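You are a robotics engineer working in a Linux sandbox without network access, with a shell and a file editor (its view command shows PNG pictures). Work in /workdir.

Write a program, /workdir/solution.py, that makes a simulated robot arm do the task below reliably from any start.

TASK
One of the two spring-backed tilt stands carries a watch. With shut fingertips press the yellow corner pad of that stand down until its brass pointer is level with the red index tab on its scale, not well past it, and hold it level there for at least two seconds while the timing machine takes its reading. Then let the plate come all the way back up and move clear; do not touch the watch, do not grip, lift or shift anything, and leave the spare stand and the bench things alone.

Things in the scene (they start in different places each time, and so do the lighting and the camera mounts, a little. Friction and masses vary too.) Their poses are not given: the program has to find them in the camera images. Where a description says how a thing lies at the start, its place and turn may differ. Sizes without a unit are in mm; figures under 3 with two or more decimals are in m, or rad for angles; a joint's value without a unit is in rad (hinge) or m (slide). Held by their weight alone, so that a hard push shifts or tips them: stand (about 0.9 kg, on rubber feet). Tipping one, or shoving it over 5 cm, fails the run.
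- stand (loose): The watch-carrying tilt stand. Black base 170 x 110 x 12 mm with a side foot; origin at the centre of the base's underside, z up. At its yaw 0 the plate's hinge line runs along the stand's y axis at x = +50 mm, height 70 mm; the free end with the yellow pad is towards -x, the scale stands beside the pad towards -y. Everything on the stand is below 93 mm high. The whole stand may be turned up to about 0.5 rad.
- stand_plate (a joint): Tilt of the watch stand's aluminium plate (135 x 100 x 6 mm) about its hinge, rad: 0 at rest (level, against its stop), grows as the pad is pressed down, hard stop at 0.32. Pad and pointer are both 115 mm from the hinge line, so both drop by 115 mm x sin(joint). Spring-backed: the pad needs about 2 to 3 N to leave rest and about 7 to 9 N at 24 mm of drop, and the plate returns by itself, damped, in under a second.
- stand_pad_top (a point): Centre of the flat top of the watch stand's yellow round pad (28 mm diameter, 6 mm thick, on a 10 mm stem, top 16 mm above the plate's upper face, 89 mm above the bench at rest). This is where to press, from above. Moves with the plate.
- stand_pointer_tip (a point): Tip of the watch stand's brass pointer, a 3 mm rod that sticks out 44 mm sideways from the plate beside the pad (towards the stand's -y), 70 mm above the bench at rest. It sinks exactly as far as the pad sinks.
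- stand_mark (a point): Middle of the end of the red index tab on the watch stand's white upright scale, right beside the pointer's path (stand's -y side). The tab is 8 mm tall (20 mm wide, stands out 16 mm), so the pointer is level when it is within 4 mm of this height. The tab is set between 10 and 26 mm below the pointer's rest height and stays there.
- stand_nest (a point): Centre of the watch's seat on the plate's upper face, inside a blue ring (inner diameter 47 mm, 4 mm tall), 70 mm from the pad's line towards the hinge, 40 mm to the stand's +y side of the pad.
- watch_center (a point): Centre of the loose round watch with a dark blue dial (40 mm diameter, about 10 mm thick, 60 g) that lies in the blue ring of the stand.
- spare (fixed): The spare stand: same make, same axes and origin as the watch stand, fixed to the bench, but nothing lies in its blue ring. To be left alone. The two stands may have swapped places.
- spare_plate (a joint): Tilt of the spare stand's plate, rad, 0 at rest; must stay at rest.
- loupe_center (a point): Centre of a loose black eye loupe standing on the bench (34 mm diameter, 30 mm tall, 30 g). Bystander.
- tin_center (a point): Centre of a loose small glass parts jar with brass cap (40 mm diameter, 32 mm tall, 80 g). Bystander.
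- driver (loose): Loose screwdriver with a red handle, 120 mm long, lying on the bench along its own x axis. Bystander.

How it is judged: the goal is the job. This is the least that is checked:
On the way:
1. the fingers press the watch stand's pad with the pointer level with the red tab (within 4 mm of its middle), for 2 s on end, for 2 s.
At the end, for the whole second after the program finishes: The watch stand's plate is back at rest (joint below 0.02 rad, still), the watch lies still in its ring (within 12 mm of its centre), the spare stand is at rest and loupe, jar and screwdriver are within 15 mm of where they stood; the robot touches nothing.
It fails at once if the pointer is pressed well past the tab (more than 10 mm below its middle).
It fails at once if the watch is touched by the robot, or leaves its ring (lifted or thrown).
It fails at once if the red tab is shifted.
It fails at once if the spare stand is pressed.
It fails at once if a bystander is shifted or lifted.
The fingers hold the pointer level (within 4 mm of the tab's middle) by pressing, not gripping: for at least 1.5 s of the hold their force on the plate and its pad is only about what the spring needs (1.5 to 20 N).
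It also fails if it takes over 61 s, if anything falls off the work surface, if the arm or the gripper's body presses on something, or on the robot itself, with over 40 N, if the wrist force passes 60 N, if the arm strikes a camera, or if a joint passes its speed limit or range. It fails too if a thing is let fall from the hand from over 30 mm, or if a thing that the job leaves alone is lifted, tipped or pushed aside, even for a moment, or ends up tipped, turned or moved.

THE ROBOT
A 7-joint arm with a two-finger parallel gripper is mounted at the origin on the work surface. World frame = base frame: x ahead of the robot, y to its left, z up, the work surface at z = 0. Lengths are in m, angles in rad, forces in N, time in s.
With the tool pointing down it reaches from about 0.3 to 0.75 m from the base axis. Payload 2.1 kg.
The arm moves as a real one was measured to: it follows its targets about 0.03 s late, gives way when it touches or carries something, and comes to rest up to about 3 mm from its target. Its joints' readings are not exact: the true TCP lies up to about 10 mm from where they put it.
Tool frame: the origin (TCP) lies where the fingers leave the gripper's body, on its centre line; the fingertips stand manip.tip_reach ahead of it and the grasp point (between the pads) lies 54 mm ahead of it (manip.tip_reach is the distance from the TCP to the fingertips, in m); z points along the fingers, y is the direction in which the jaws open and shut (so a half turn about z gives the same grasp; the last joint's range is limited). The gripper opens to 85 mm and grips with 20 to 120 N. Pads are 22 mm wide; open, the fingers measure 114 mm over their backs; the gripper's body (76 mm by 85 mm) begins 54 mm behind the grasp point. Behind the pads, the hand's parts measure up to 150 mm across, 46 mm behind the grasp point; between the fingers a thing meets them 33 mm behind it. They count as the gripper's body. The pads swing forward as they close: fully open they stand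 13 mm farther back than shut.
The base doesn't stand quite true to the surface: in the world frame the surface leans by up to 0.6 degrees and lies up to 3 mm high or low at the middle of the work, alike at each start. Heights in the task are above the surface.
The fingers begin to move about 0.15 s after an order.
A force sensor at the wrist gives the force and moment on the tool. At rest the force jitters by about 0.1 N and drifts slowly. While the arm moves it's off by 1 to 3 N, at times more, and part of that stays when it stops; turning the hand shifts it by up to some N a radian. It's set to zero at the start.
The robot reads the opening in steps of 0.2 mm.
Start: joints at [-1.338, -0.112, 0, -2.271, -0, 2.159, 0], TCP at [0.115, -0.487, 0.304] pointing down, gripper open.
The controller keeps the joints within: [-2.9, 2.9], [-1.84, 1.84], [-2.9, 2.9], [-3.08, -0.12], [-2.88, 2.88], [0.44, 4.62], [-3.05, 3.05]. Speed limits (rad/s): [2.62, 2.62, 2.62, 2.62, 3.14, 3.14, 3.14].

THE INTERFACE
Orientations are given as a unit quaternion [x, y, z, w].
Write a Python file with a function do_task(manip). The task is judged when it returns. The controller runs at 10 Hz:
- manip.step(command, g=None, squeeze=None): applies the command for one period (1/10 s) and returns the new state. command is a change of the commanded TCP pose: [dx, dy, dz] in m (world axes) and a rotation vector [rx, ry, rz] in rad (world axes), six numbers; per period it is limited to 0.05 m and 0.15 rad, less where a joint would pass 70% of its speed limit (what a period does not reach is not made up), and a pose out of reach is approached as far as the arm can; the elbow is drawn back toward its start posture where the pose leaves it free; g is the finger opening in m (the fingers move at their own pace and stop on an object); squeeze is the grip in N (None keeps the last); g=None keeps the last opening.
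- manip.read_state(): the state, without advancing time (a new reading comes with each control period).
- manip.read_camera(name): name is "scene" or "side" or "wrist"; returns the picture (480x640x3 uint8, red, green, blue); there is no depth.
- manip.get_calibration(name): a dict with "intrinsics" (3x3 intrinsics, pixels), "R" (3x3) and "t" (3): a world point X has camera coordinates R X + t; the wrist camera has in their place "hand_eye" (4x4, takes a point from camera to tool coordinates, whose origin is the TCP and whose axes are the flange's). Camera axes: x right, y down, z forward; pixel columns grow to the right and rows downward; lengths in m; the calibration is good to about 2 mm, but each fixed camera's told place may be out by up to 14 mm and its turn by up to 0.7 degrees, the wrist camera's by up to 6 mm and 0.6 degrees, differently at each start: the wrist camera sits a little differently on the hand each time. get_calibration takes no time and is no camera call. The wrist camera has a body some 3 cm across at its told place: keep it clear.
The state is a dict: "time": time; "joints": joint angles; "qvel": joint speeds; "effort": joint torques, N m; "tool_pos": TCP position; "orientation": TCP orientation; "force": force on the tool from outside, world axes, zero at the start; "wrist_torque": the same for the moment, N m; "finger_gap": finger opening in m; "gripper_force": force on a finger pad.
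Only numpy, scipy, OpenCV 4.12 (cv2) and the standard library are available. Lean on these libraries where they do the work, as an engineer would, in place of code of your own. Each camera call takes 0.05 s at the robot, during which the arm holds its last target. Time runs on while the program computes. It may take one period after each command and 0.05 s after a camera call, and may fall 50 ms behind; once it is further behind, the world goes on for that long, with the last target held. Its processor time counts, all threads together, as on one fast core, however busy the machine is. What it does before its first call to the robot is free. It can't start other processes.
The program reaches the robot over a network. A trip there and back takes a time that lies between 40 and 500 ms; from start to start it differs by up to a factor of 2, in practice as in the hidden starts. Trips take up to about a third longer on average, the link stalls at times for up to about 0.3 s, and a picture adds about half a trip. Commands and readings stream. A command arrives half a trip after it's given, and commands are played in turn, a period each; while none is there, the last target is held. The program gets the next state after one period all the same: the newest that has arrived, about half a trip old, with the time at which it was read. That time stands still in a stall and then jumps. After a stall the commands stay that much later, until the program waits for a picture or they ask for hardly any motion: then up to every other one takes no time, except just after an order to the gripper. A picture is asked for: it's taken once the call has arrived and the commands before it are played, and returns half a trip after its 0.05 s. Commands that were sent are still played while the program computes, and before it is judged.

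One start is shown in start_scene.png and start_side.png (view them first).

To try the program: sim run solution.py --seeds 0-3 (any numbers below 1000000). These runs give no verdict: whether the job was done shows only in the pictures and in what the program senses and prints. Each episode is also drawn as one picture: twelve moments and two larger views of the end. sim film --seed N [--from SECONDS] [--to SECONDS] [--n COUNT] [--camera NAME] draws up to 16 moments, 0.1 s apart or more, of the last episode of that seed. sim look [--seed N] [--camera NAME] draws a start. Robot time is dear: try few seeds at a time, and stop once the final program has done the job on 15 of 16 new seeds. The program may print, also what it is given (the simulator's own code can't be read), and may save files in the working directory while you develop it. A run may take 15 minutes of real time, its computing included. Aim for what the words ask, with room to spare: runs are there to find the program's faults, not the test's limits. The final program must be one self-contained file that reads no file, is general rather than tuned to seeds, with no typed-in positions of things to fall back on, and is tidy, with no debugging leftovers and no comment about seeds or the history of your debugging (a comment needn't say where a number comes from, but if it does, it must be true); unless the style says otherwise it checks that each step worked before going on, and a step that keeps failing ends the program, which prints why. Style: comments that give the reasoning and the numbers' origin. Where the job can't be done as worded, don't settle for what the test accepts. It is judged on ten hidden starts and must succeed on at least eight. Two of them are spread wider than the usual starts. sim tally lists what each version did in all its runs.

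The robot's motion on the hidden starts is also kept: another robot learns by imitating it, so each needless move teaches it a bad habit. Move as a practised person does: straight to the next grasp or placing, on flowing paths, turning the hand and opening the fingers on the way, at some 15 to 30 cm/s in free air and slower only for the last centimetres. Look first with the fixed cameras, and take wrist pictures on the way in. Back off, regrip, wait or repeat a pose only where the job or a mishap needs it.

View /workdir/start_scene.png

View /workdir/start_side.png

```bash
cd /workdir; ls -la; sim --help; sim run --help; sim look --help; sim film --help; nproc; python -V
```

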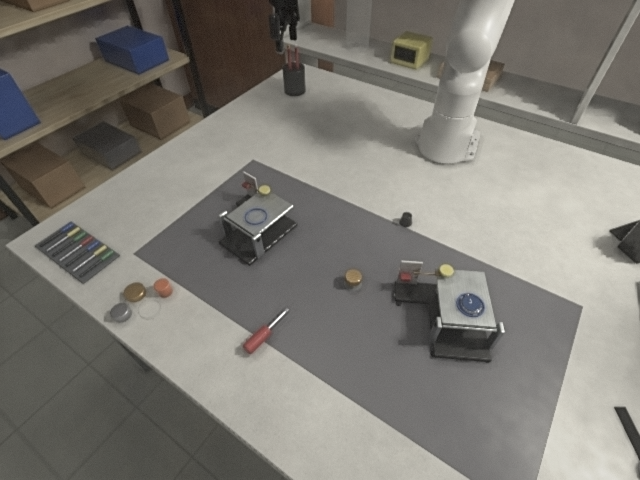

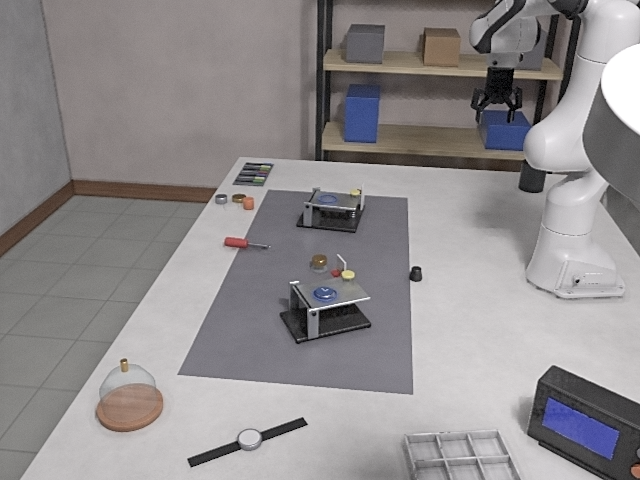

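```text
total 792
drwxr-xr-x  3 agent agent   4096 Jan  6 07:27 .
drwxr-xr-x 23 root  root    4096 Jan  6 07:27 ..
drwxr-xr-x  2 agent agent   4096 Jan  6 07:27 pics
-rw-r--r--  1 agent agent 388514 Jan  1  1970 start_scene.png
-rw-r--r--  1 agent agent 408267 Jan  1  1970 start_side.png
usage: sim [-h] {run,look,film,tally} ...

positional arguments:
  {run,look,film,tally}

options:
  -h, --help            show this help message and exit
usage: sim run [-h] [--seeds SEEDS] [--film] program

positional arguments:
  program

options:
  -h, --help     show this help message and exit
  --seeds SEEDS
  --film
usage: sim look [-h] [--seed SEED] [--camera CAMERA]

options:
  -h, --help       show this help message and exit
  --seed SEED
  --camera CAMERA
usage: sim film [-h] [--seed SEED] [--from START] [--to STOP] [--n N]
                [--camera CAMERA]

options:
  -h, --help       show this help message and exit
  --seed SEED
  --from START
  --to STOP
  --n N
  --camera CAMERA
4
Python 3.13.15
```

```bash
cd /workdir; sim look --seed 1; sim look --seed 2 --camera wrist; sim look --seed 3 --camera side; ls pics; sim tally; python -c "import matplotlib" ; pip list 2>/dev/null
```

```text
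picture: /workdir/pics/look_1.png
picture: /workdir/pics/look_2.png
picture: /workdir/pics/look_3.png
look_1.png
look_2.png
look_3.png
no runs yet
Traceback (most recent call last):
  File "<string>", line 1, in <module>
    import matplotlib
ModuleNotFoundError: No module named 'matplotlib'
```

View /workdir/pics/look_1.png

View /workdir/pics/look_2.png

View /workdir/pics/look_3.png

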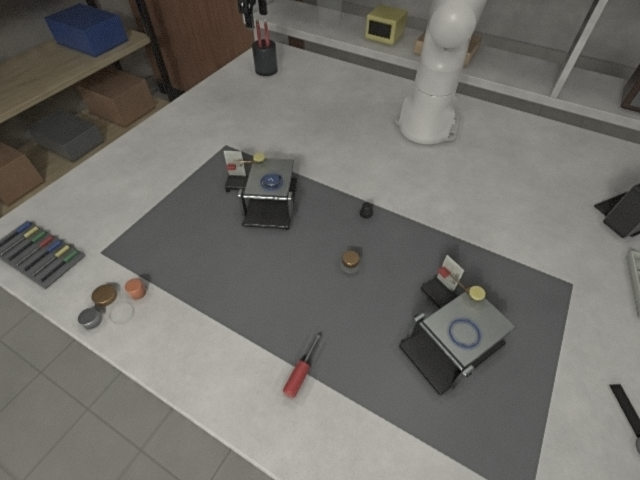

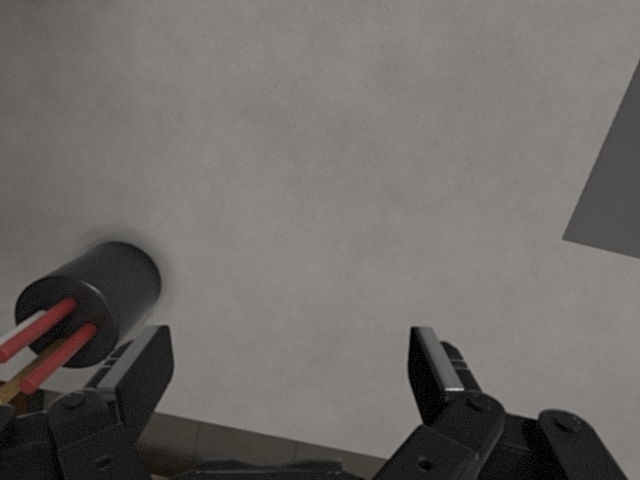

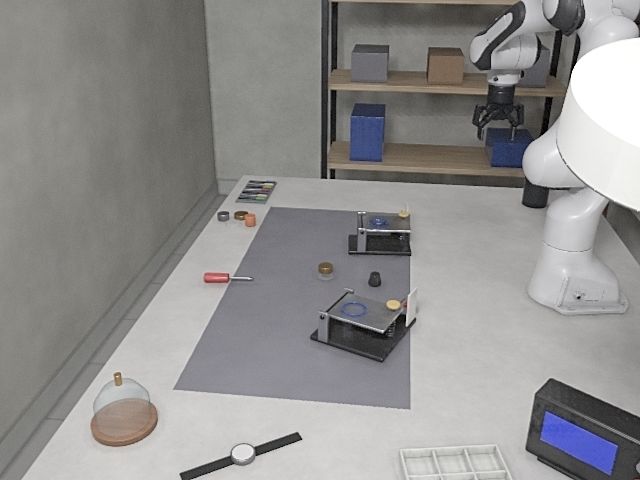

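```bash
cd /workdir; mkdir -p d; cat > cap.py <<'E'
import numpy as np, pickle, time, os
def do_task(manip):
    o={}
    for n in ("scene","side","wrist"):
        o[n]=(manip.read_camera(n),manip.get_calibration(n))
    o['s']=manip.read_state(); o['tip']=manip.tip_reach
    k=len([f for f in os.listdir('/workdir/d') if f.startswith('cap')])
    pickle.dump(o,open(f'/workdir/d/cap{k}.pkl','wb'))
    np.set_printoptions(precision=4,suppress=True)
    if k==0:
        for n in ("scene","side","wrist"): print(n,o[n][1])
        print(o['s'],o['tip'])
    print(k,o['s']['time'])
E
sim run cap.py --seeds 0-0; ls d
```

```text
seed 0: ran (2.24 s)
  peaks (forces smoothed over 0.04 s; joint_speed as a share of its limit): {'wrist_N': 0.05, 'joint_speed': 0.0}
  printed:
    scene {'intrinsics': array([[384.3052,   0.    , 320.3891],
           [  0.    , 384.3052, 239.7502],
           [  0.    ,   0.    ,   1.    ]]), 'R': array([[-0.5463,  0.8374,  0.0156],
           [ 0.6584,  0.4409, -0.61  ],
           [-0.5177, -0.323 , -0.7922]]), 't': array([ 0.3355, -0.3041,  1.1562])}
    side {'intrinsics': array([[632.5136,   0.    , 326.8092],
           [  0.    , 632.5136, 235.7259],
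           [  0.    ,   0.    ,   1.    ]]), 'R': array([[-0.9925, -0.1205,  0.0209],
           [-0.0714,  0.4321, -0.899 ],
           [ 0.0993, -0.8937, -0.4375]]), 't': array([0.5652, 0.1217, 1.493 ])}
    wrist {'intrinsics': array([[409.8499,   0.    , 318.2737],
           [  0.    , 409.8499, 240.4071],
           [  0.    ,   0.    ,   1.    ]]), 'hand_eye': array([[-0.0012,  0.9535,  0.3013, -0.0754],
           [-1.    , -0.0011, -0.0005, -0.0107],
           [-0.0002, -0.3013,  0.9535, -0.07  ],
           [ 0.    ,  0.    ,  0.    ,  1.    ]])}
    {'time': 0.8583, 'joints': array([-1.338 , -0.1119,  0.    , -2.2727, -0.0001,  2.1596,  0.    ]), 'qvel': array([-0.0002, -0.0015, -0.0005,  0.0016,  0.0012, -0.0007,  0.0008]), 'effort': array([ -0.0527, -27.3691,  -0.2552,  23.6627,   0.6508,   2.6293,
             0.0989]), 'tool_pos': array([ 0.1152, -0.4859,  0.3032]), 'orientation': array([ 0.7845, -0.6202, -0.0005, -0.0004]), 'force': array([-0.0281, -0.2053,  0.0685]), 'wrist_torque': array([ 0.0026, -0.0067,  0.0029]), 'gripper_force': 0.0, 'finger_gap': 0.085488} 0.0726
    0 0.8583
1 run
cap0.pkl
```

```bash
cd /workdir; sim run cap.py --seeds 1-11 | grep -c ran; cat > mont.py <<'E'
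import pickle,cv2,numpy as np
for n in ('scene','side'):
    ims=[pickle.load(open(f'd/cap{k}.pkl','rb'))[n][0][...,::-1] for k in range(12)]
    cv2.imwrite(f'pics/m_{n}.png',np.vstack([np.hstack([i[100:440,120:600] for i in ims[r*4:r*4+4]]) for r in range(3)]))
E
ls d; python mont.py
```

View /workdir/pics/m_scene.png

View /workdir/pics/m_side.png

```text
11
cap0.pkl
cap1.pkl
cap10.pkl
cap11.pkl
cap2.pkl
cap3.pkl
cap4.pkl
cap5.pkl
cap6.pkl
cap7.pkl
cap8.pkl
cap9.pkl
```

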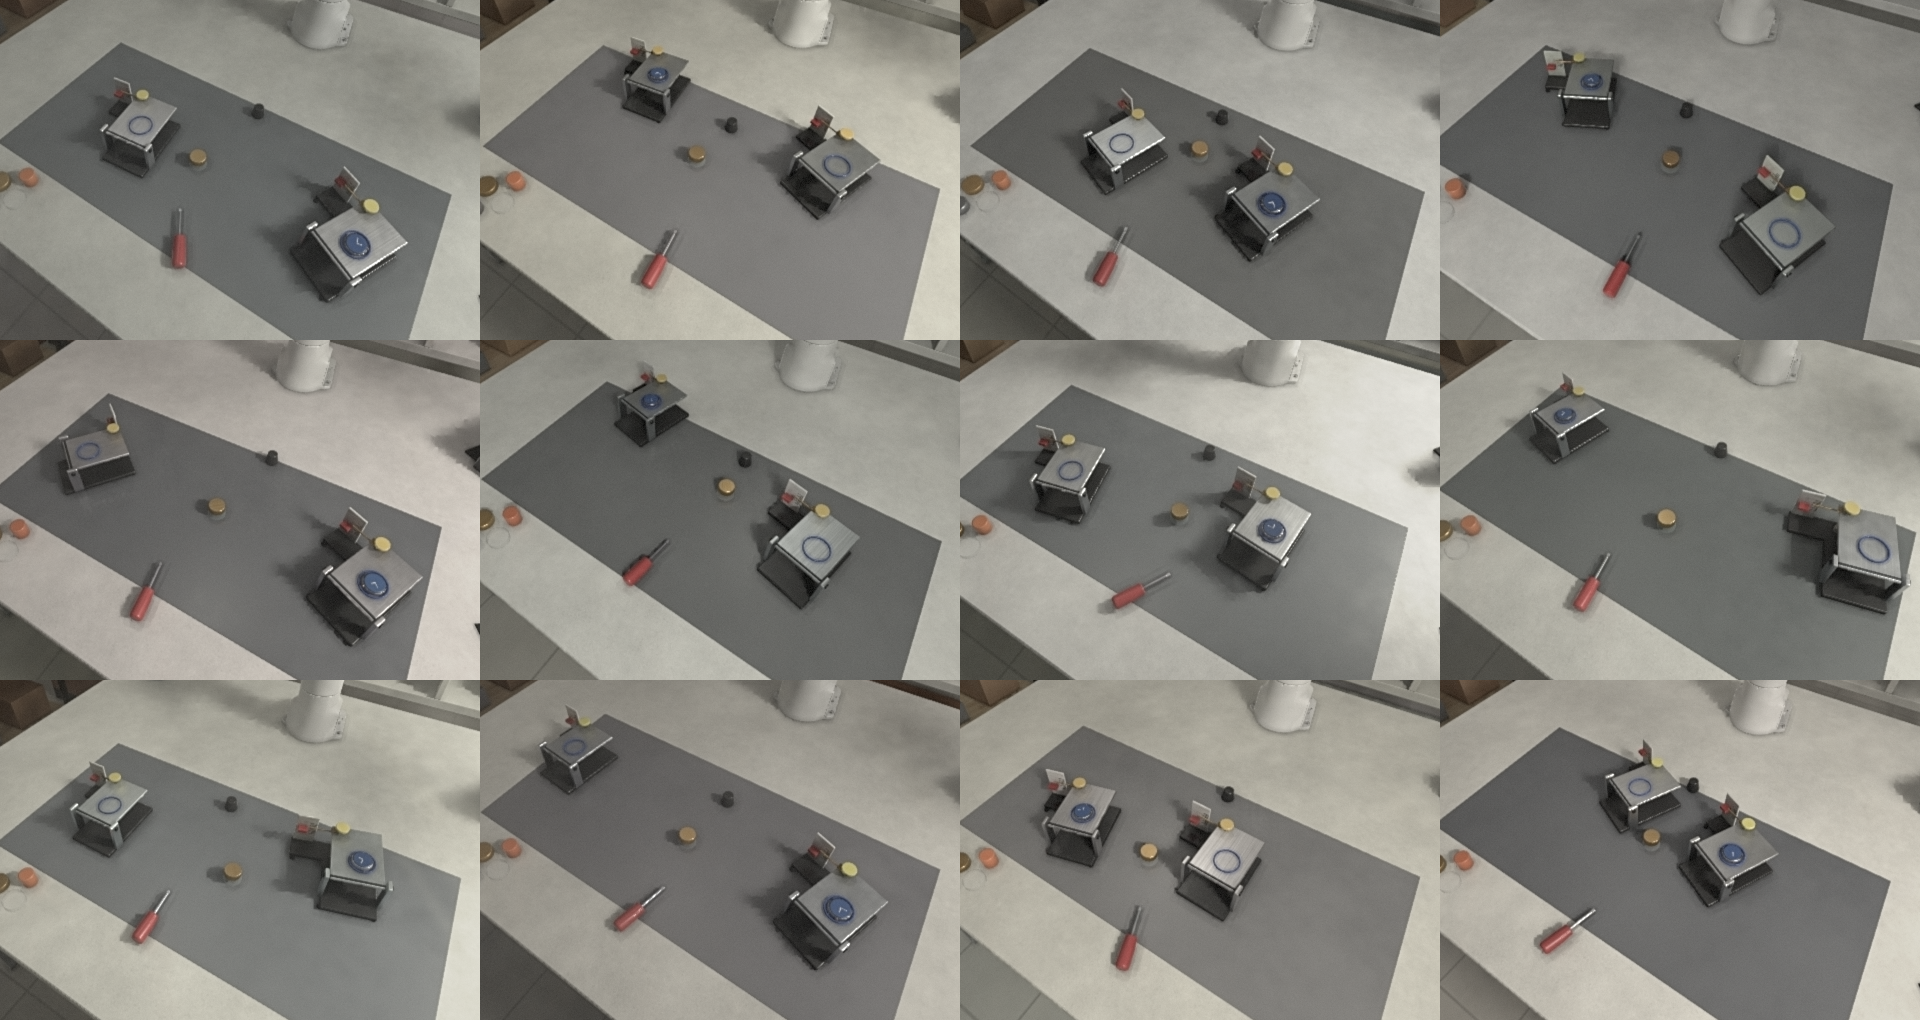

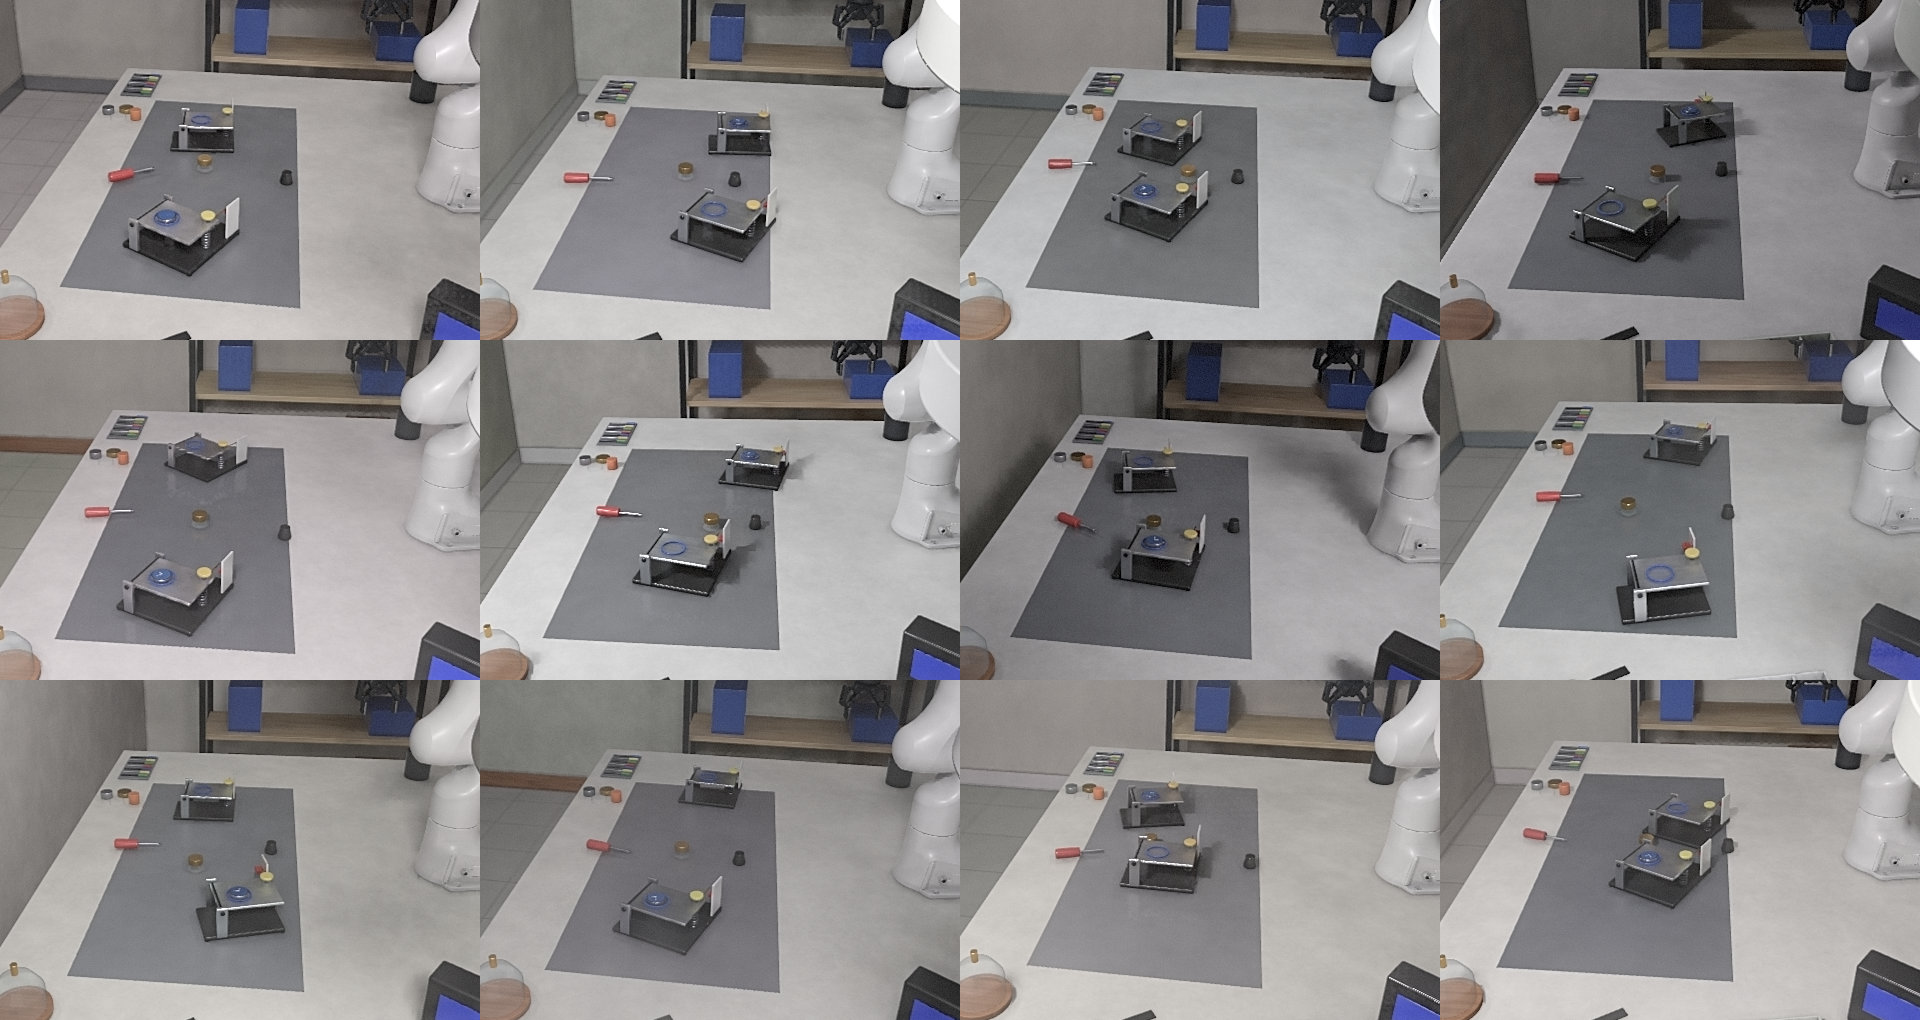

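```bash
cd /workdir; cat > plan.py <<'E'
import pickle,cv2,numpy as np
def plan(img,c,z):
    G=np.array([[.002,0,.2],[0,.002,-.5],[0,0,1]])
    H=c['intrinsics']@np.c_[c['R'][:,:2],c['R'][:,2]*z+c['t']]@G
    return cv2.warpPerspective(img,H,(300,500),flags=cv2.INTER_LINEAR|cv2.WARP_INVERSE_MAP)
rows=[]
for k in (3,7,11):
    o=pickle.load(open(f'd/cap{k}.pkl','rb')); r=[]
    for n in ('scene','side'):
        p=plan(*o[n],.08); f=p.astype(np.float32); R,G,B=f.transpose(2,0,1); s=R+G+B+30
        r+=[p[...,::-1],*[cv2.cvtColor(np.clip(m*1000,0,255).astype(np.uint8),8) for m in ((B-np.maximum(R,G))/s,(np.minimum(R,G)-B)/s)]]
    rows.append(np.hstack(r))
cv2.imwrite('pics/p.png',np.vstack(rows))
E
python plan.py
```

View /workdir/pics/p.png

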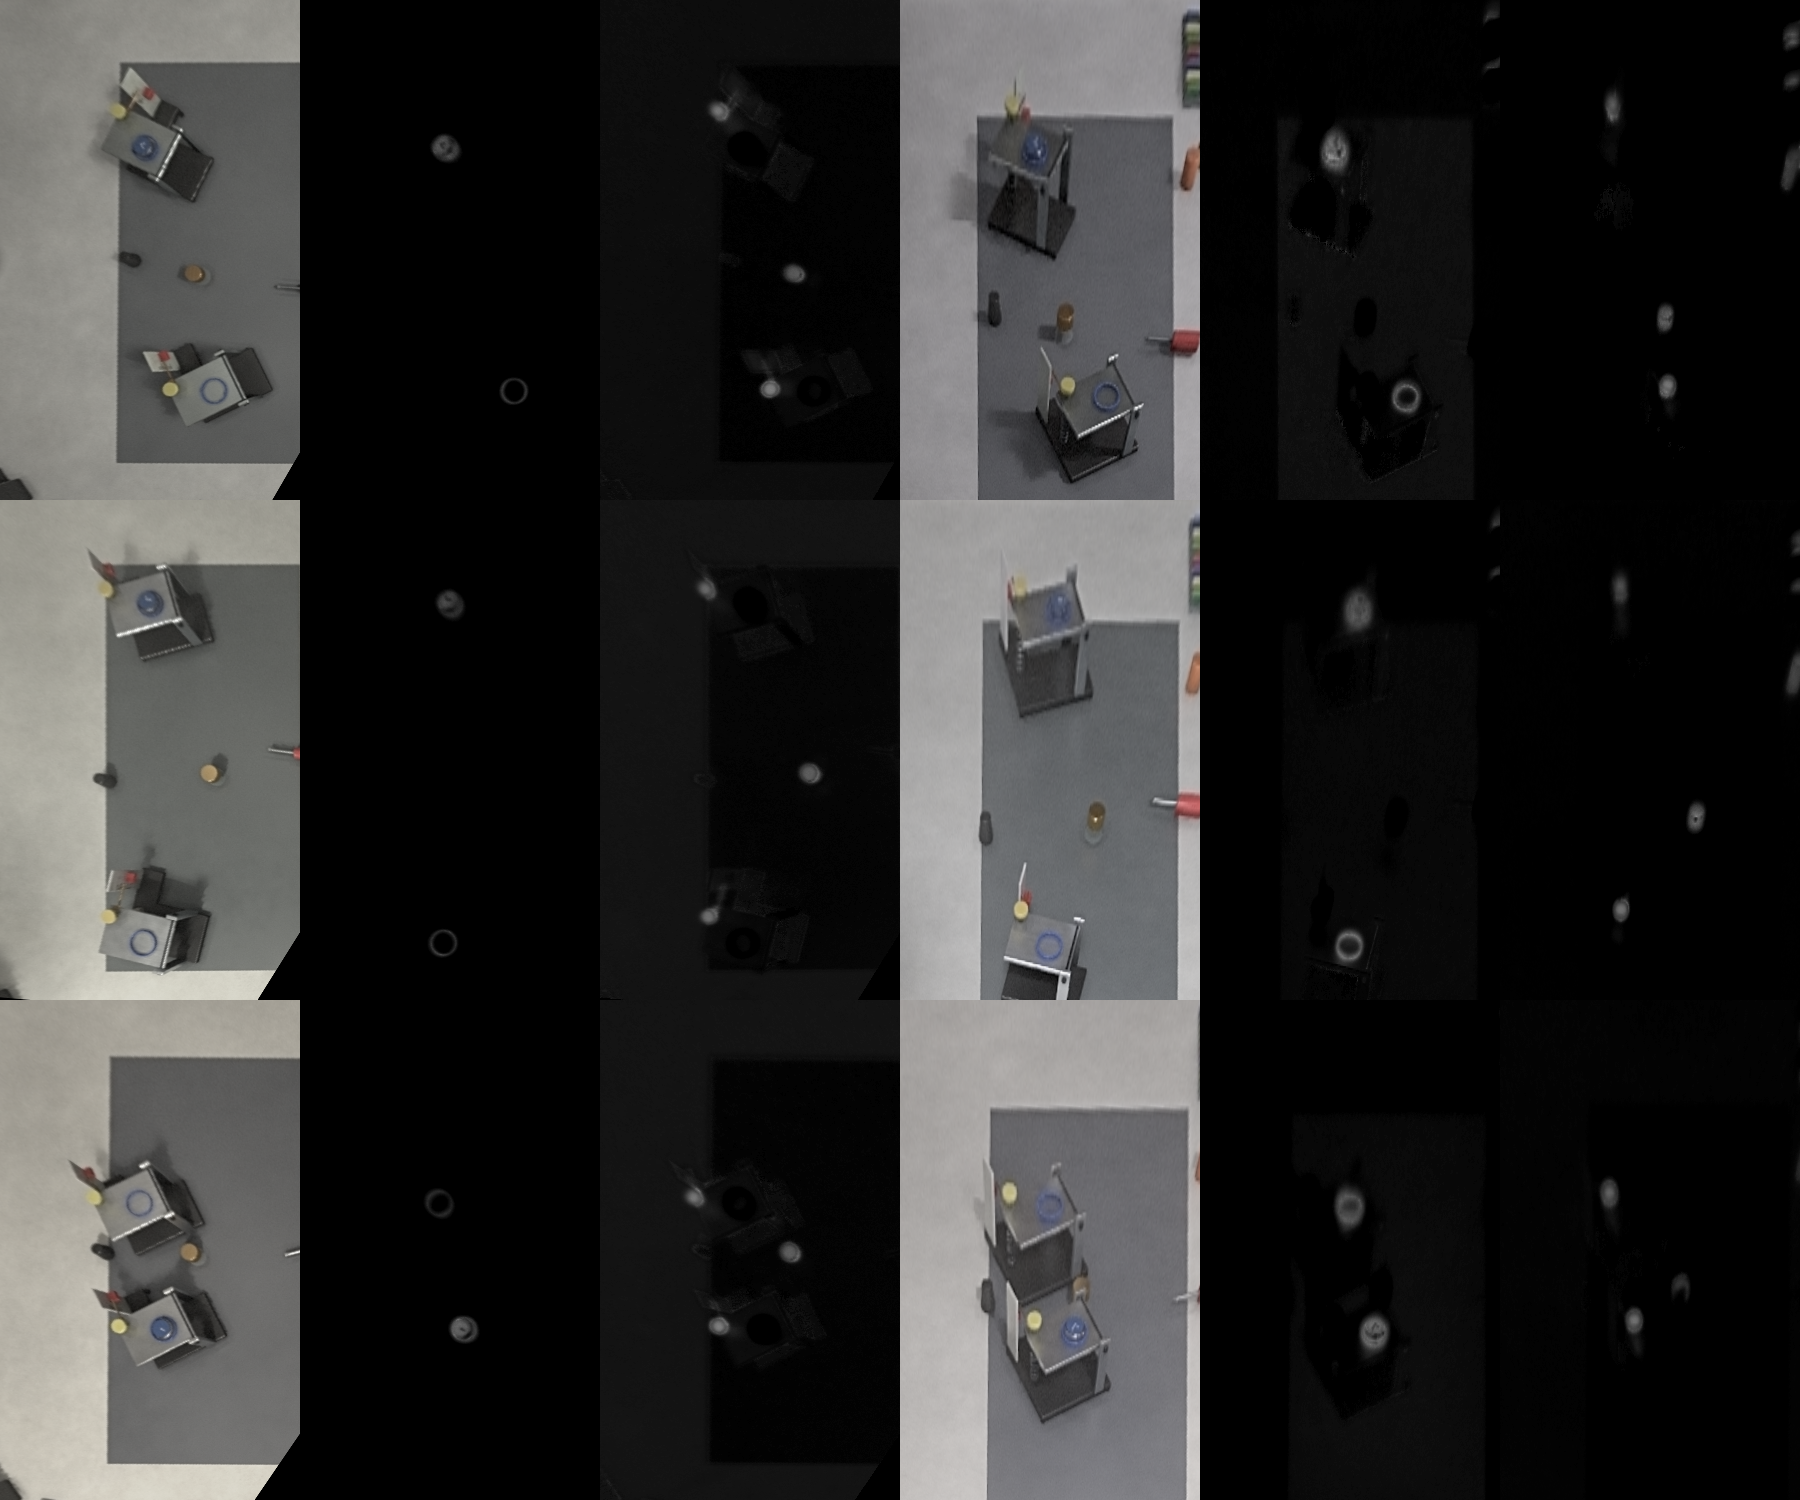

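```bash
cd /workdir; cat > coarse.py <<'E'
import cv2,numpy as np
from scipy.spatial.transform import Rotation as Rot
def chroma(img):
    r,g,b=cv2.split(img.astype(np.float32)); s=r+g+b+30
    return (b-(r+g)/2)/s,(np.minimum(r,g)-b)/s
CELL=.002; ORG=np.array([.15,-.55])
def plan(img,c,z):
    G=np.array([[CELL,0,ORG[0]],[0,CELL,ORG[1]],[0,0,1]])
    H=c['intrinsics']@np.c_[c['R'][:,:2],c['R'][:,2]*z+c['t']]@G
    return cv2.warpPerspective(img,H,(350,550),flags=cv2.INTER_LINEAR|cv2.WARP_INVERSE_MAP,borderMode=cv2.BORDER_REPLICATE)
def band(m,a,b):
    n=int(b/CELL)+1; r=np.hypot(*np.mgrid[-n:n+1,-n:n+1])*CELL
    k=((r>=a)&(r<=b)).astype(np.float32); return cv2.filter2D(m,-1,k/k.sum())
def stands(img,c):
    blue=chroma(plan(img,c,.077))[0]; yel=chroma(plan(img,c,.088))[1]
    out=band(blue,.036,.044); ring=band(blue,.021,.028)-out; dial=band(blue,0,.014)-out
    pad=band(yel,0,.012)-band(yel,.02,.028)
    res=[]
    for _ in range(4):
        _,sc,_,(u,v)=cv2.minMaxLoc(ring)
        cv2.circle(ring,(u,v),35,0,-1)
        vv,uu=np.mgrid[:pad.shape[0],:pad.shape[1]]
        dx,dy=(u-uu)*CELL,(v-vv)*CELL; yaw=np.arctan2(dy,dx)-np.arctan2(.04,.07)
        p=np.where((abs(np.hypot(dx,dy)-.0806)<.012)&(abs(yaw)<1),pad,0)
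        _,ps,_,(a,b)=cv2.minMaxLoc(p)
        res.append((sc,ps,dial[v,u]/sc,*(ORG+CELL*np.array([a,b])),yaw[b,a],np.hypot(dx,dy)[b,a]))
    return np.array(res)
if __name__=='__main__':
    import pickle; np.set_printoptions(precision=3,suppress=True,linewidth=200)
    for k in range(12):
        o=pickle.load(open(f'd/cap{k}.pkl','rb'))
        print(k);print(np.hstack([stands(*o[n]) for n in('scene','side')])[:3])
E
python coarse.py
```

```text
0
[[ 0.06   0.088  1.779  0.518  0.314 -0.472  0.084  0.087  0.087  1.162  0.528  0.338 -0.442  0.078]
 [ 0.034  0.     0.284  0.786 -0.468 -0.97   0.069  0.063  0.055  0.771  0.538 -0.168  0.16   0.08 ]
 [ 0.03   0.073  0.119  0.53  -0.216  0.076  0.082  0.034  0.031  1.29   0.766 -0.094 -0.993  0.092]]
1
[[ 0.059  0.058  1.323  0.386 -0.24   0.104  0.079  0.074  0.079  0.238  0.39   0.23  -0.37   0.081]
 [ 0.045  0.069  0.06   0.4    0.24  -0.337  0.077  0.064  0.05   1.26   0.37  -0.278  0.152  0.087]
 [ 0.02   0.    -0.446  0.772 -0.476 -0.727  0.078  0.032  0.022  1.265  0.77  -0.148 -0.97   0.069]]
2
[[ 0.071  0.083  1.272  0.518  0.206 -0.398  0.083  0.084  0.077  1.047  0.53   0.218 -0.37   0.081]
 [ 0.037  0.033 -0.259  0.842 -0.55   0.977  0.08   0.064  0.053  0.627  0.564 -0.1   -0.317  0.08 ]
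 [ 0.029  0.     2.372  0.75  -0.534 -0.664  0.083  0.035  0.019  1.301  0.776 -0.098 -0.97   0.069]]
3
[[ 0.062  0.068  1.3    0.444 -0.272  0.464  0.079  0.078  0.087  0.153  0.532  0.286 -0.469  0.08 ]
 [ 0.056  0.092  0.043  0.546  0.276 -0.444  0.08   0.072  0.056  1.309  0.424 -0.258  0.386  0.071]
 [ 0.025  0.003  0.984  0.83  -0.032  0.969  0.072  0.03   0.003  1.247  0.754 -0.11  -0.97   0.069]]
4
[[ 0.071  0.086  1.443  0.508  0.346 -0.398  0.083  0.079  0.089  1.127  0.522  0.356 -0.366  0.079]
 [ 0.042  0.061  0.304  0.514 -0.288 -0.616  0.082  0.05   0.05   0.92   0.528 -0.244 -0.621  0.078]
 [ 0.035  0.001 -0.027  0.774 -0.516 -0.332  0.075  0.025  0.005  1.268  0.758 -0.09  -0.97   0.069]]
5
[[ 0.074  0.058  1.292  0.34  -0.282 -0.19   0.08   0.074  0.076  0.213  0.49   0.236 -0.213  0.08 ]
 [ 0.04   0.08   0.032  0.49   0.216 -0.221  0.082  0.064  0.05   1.369  0.342 -0.24  -0.237  0.079]
 [ 0.024  0.001  1.077  0.696 -0.02  -0.785  0.091  0.029  0.007  1.252  0.76  -0.096 -0.97   0.069]]
6
[[ 0.042  0.078  1.674  0.488  0.184 -0.098  0.083  0.085  0.084  0.99   0.48   0.188 -0.098  0.083]
 [ 0.037  0.076  0.169  0.592 -0.258  0.231  0.079  0.058  0.058  0.655  0.576 -0.256  0.232  0.082]
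 [ 0.023  0.003  1.062  0.828  0.     0.812  0.084  0.031  0.015  1.212  0.762 -0.122 -0.97   0.069]]
7
[[ 0.05   0.074  0.018  0.426  0.33   0.249  0.081  0.084  0.088  0.229  0.44   0.33   0.266  0.082]
 [ 0.048  0.059  1.396  0.42  -0.316 -0.244  0.081  0.05   0.046  1.27   0.438 -0.308 -0.244  0.081]
 [ 0.033  0.011  0.326  0.804 -0.55   0.477  0.081  0.036  0.013  1.267  0.772 -0.126 -0.996  0.07 ]]
8
[[ 0.051  0.072  1.561  0.444  0.204  0.302  0.079  0.075  0.078  1.038  0.416  0.182  0.317  0.084]
 [ 0.029  0.066  0.228  0.554 -0.296  0.013  0.079  0.045  0.048  0.953  0.532 -0.332  0.101  0.086]
 [ 0.018  0.006  1.31   0.73  -0.24  -0.676  0.077  0.024  0.01   1.206  0.76  -0.152 -0.97   0.069]]
9
[[ 0.07   0.093  1.365  0.524  0.306 -0.346  0.081  0.06   0.088  1.05   0.52   0.322 -0.292  0.08 ]
 [ 0.04   0.062  0.303  0.486 -0.378 -0.101  0.079  0.047  0.046  1.091  0.482 -0.342 -0.012  0.082]
 [ 0.033  0.014 -0.152  0.816 -0.55   0.6    0.073  0.022  0.006  1.294  0.76  -0.072 -0.97   0.069]]
10
[[ 0.055  0.068  1.797  0.59  -0.234  0.284  0.081  0.058  0.066  0.372  0.522  0.138  0.013  0.079]
 [ 0.043  0.022 -0.184  0.816 -0.55   0.612  0.075  0.053  0.046  1.447  0.596 -0.164  0.266  0.076]
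 [ 0.032  0.073  0.039  0.512  0.088  0.     0.081  0.024  0.006  1.225  0.76  -0.042 -0.97   0.069]]
11
[[ 0.074  0.083  1.379  0.444  0.152 -0.446  0.082  0.081  0.073  0.87   0.466  0.152 -0.422  0.082]
 [ 0.045  0.    -0.239  0.772 -0.486 -0.701  0.077  0.079  0.001  0.941  0.16   0.462  0.982  0.086]
 [ 0.044  0.069  0.134  0.398 -0.102 -0.442  0.078  0.062  0.057  0.701  0.418 -0.098 -0.419  0.08 ]]
```

```bash
cd /workdir; cat coarse.py | sed '/^if __name__/,$d' > ex1.py; cat >> ex1.py <<'E'
import pickle
def down(yaw): return Rot.from_euler('z',yaw)*Rot.from_euler('x',np.pi)
def do_task(m):
    r=stands(m.read_camera('scene'),m.get_calibration('scene'))
    r=[x for x in r if x[1]>.04 and x[2]>.8][0]; xy=r[3:5]; psi=r[5]; print(r)
    s=m.read_state(); st={'p':np.array(s['tool_pos']),'y':Rot.from_quat(s['orientation']).as_euler('xyz')[2]}
    out=[]
    def go(p,y):
        d=np.array(p)-st['p']; dy=y-st['y']; n=int(max(np.linalg.norm(d)/.02,abs(dy)/.1,3))+1
        w=np.diff((1-np.cos(np.linspace(0,np.pi,n+1)))/2)
        for a in w*.0+(w+1/n)/2: m.step([*(d*a),0,0,dy*a],g=0)
        st['p']=np.array(p); st['y']=y
        for _ in range(3): m.step([0]*6)
        im=m.read_camera('wrist'); s=m.step([0]*6); out.append((im,s)); print(np.round(s['tool_pos'],4),np.round(p,4),np.round(s['joints'],2),np.round(s['force'],1))
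    z=.089+m.tip_reach
    go([*xy,z+.08],psi-np.pi/2)
    for rel in(-90,-45,0,60,135,180): go([*xy,z+.02],psi+np.radians(rel))
    go([*xy,z+.08],psi+np.pi)
    go([xy[0]+.06,xy[1]-.04,z+.03],psi+np.pi)
    pickle.dump((out,m.get_calibration('wrist')),open('/workdir/d/ex1.pkl','wb'))
E
sim run ex1.py --seeds 0; python -c "
import pickle,cv2,numpy as np
o,c=pickle.load(open('d/ex1.pkl','rb'))
cv2.imwrite('pics/p.png',np.vstack([np.hstack([i[0][...,::-1] for i in o[r*3:r*3+3]]) for r in range(3)]))"
```

View /workdir/pics/p.png

```text
seed 0: ran (18.92 s, 0.05 s of it while the program computed)
  peaks (forces smoothed over 0.04 s; joint_speed as a share of its limit): {'wrist_N': 2.39, 'joint_speed': 0.39}
  printed:
    [ 0.05987345  0.08781753  1.77927685  0.518       0.314      -0.47156301
      0.08409518]
    [0.5186 0.3136 0.2415] [0.518  0.314  0.2416] [ 0.04  0.31  0.54 -1.95 -0.19  2.21  2.72] [ 0.3 -0.5 -0.2]
    [0.5182 0.313  0.1818] [0.518  0.314  0.1816] [ 0.19  0.38  0.37 -2.   -0.18  2.34  2.71] [0.6 0.1 0.2]
    [0.5182 0.3131 0.1812] [0.518  0.314  0.1816] [ 0.24  0.37  0.32 -2.   -0.16  2.34  1.91] [ 0.   0.3 -0. ]
    [0.5182 0.3129 0.1812] [0.518  0.314  0.1816] [ 0.27  0.37  0.28 -2.   -0.14  2.34  1.11] [-0.9 -0.6  0. ]
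    [0.5183 0.3128 0.1811] [0.518  0.314  0.1816] [ 0.29  0.37  0.27 -2.   -0.14  2.35  0.06] [-1.6 -1.3 -0.8]
    [0.5186 0.313  0.1812] [0.518  0.314  0.1816] [ 0.29  0.37  0.26 -2.   -0.13  2.35 -1.25] [-0.7 -2.2  0. ]
    [0.5186 0.3131 0.1812] [0.518  0.314  0.1816] [ 0.31  0.36  0.25 -2.   -0.13  2.35 -2.04] [ 0.5 -1.9 -0.1]
    [0.519  0.3133 0.2415] [0.518  0.314  0.2416] [ 0.36  0.27  0.19 -1.96 -0.07  2.22 -2.08] [ 0.5 -1.6  0. ]
    [0.5791 0.273  0.1915] [0.578  0.274  0.1916] [ 0.35  0.43  0.1  -1.85 -0.06  2.28 -2.19] [ 0.3 -2.3 -0.3]
seed 0 drawn, picture: /workdir/pics/film_13_0.png
1 run
```

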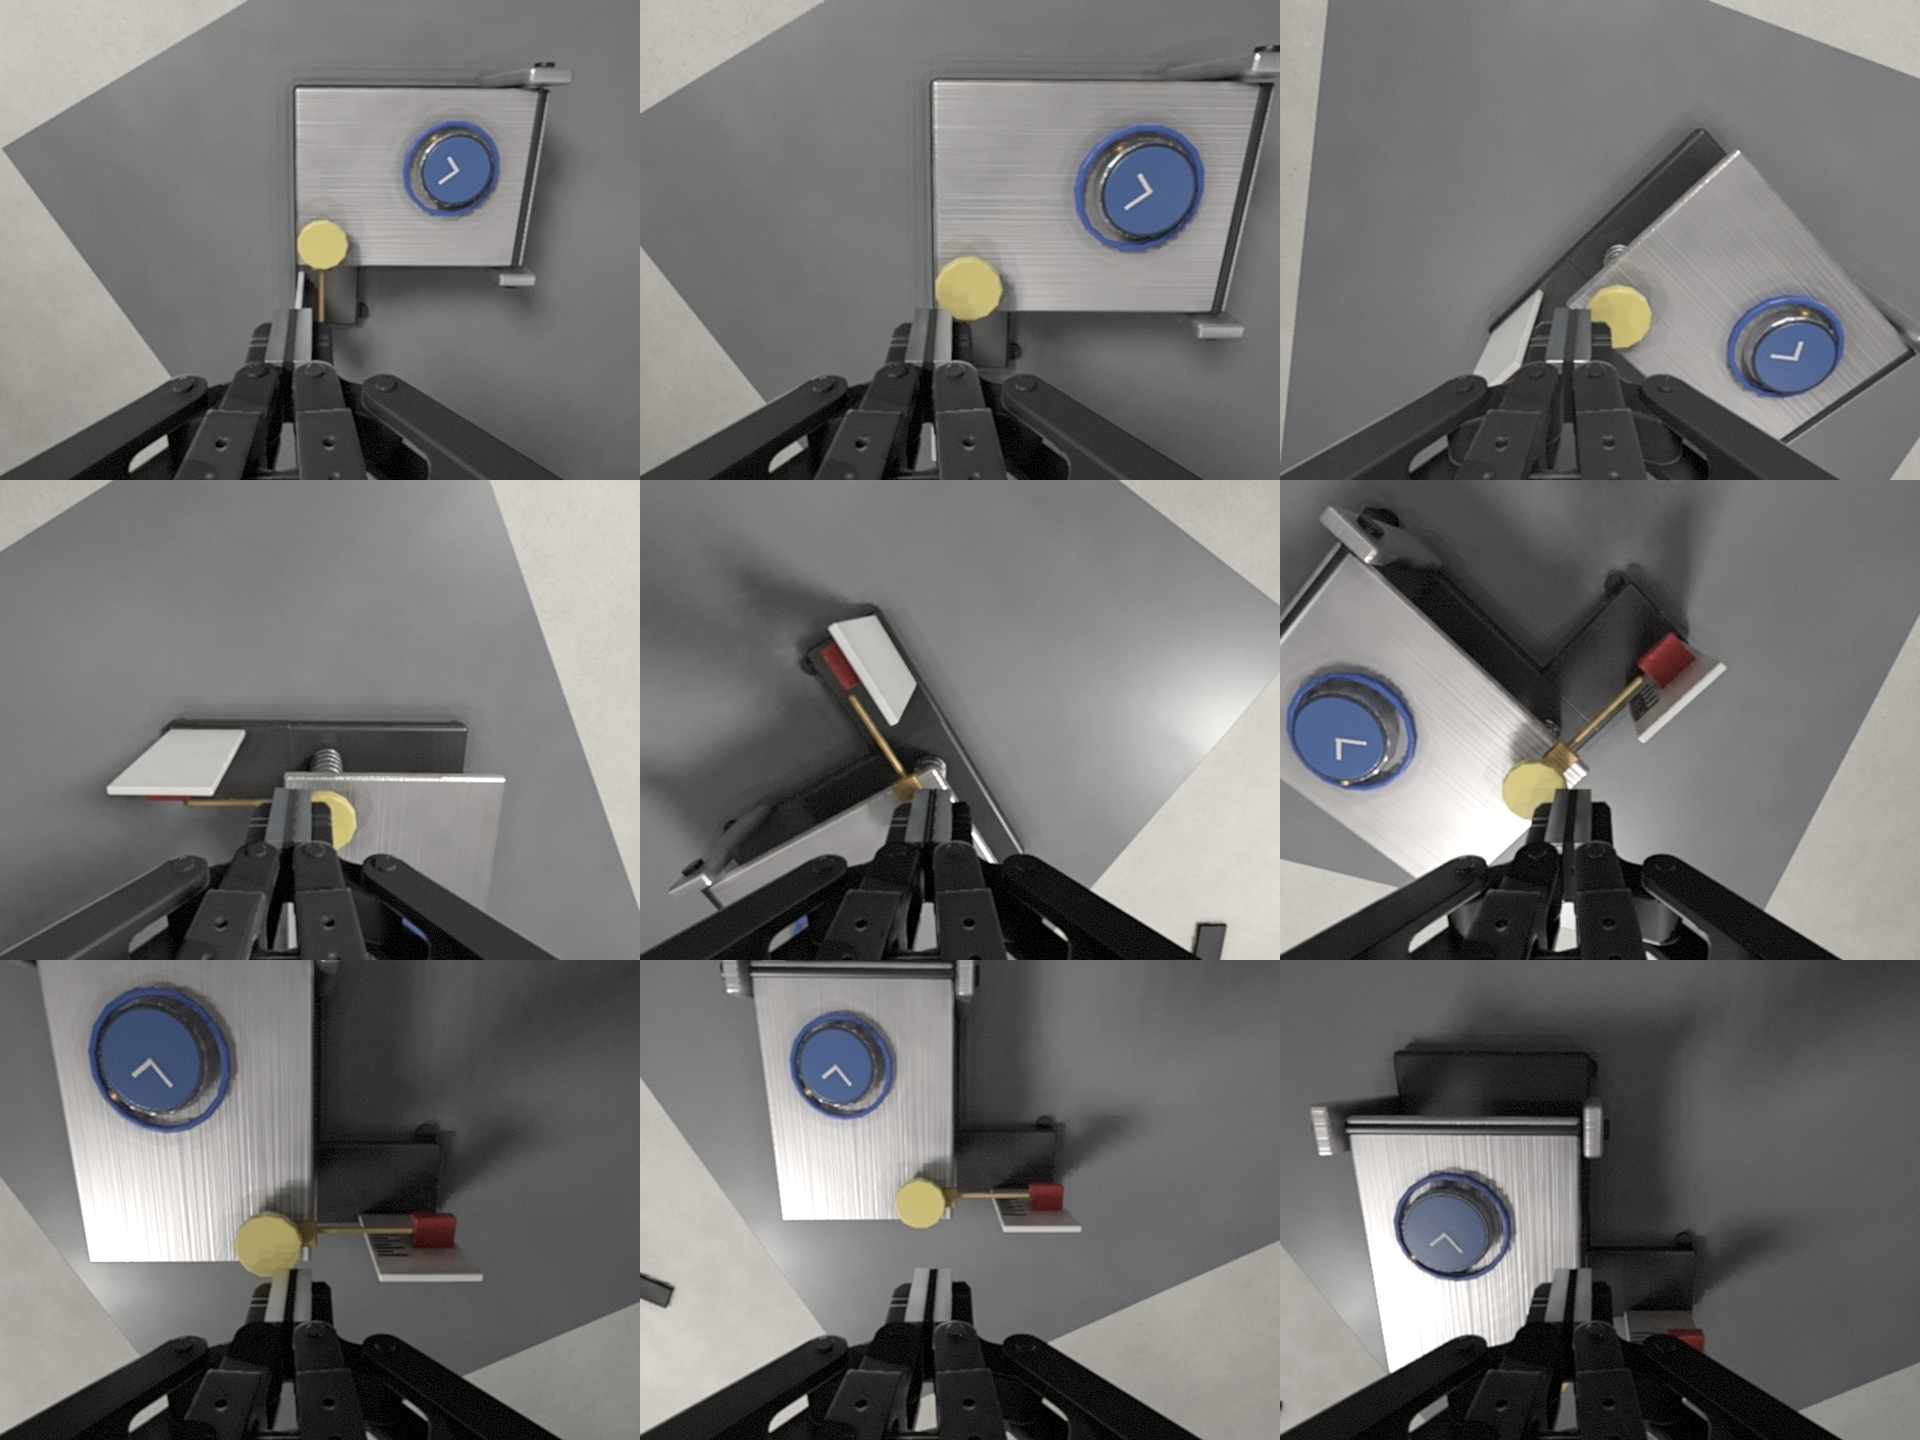

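```bash
cd /workdir; python -c "
import pickle,cv2,numpy as np
o,c=pickle.load(open('d/ex1.pkl','rb'))
def z(i,u,v,w=240,h=120):
    p=o[i][0][v:v+h,u:u+w]; f=p.astype(np.float32); r,g,b=cv2.split(f)
    q=cv2.merge([np.clip((g-b)*3+30,0,255),np.clip((g-b)*3+30,0,255)*0,np.clip((r-g)*2+30,0,255)]).astype(np.uint8)
    return np.hstack([cv2.resize(x,None,fx=4,fy=4,interpolation=cv2.INTER_CUBIC) for x in(p[...,::-1],q)])
cv2.imwrite('pics/p.png',np.vstack([z(6,250,215),z(7,230,180),z(5,230,140,240,160)]))"
```

View /workdir/pics/p.png

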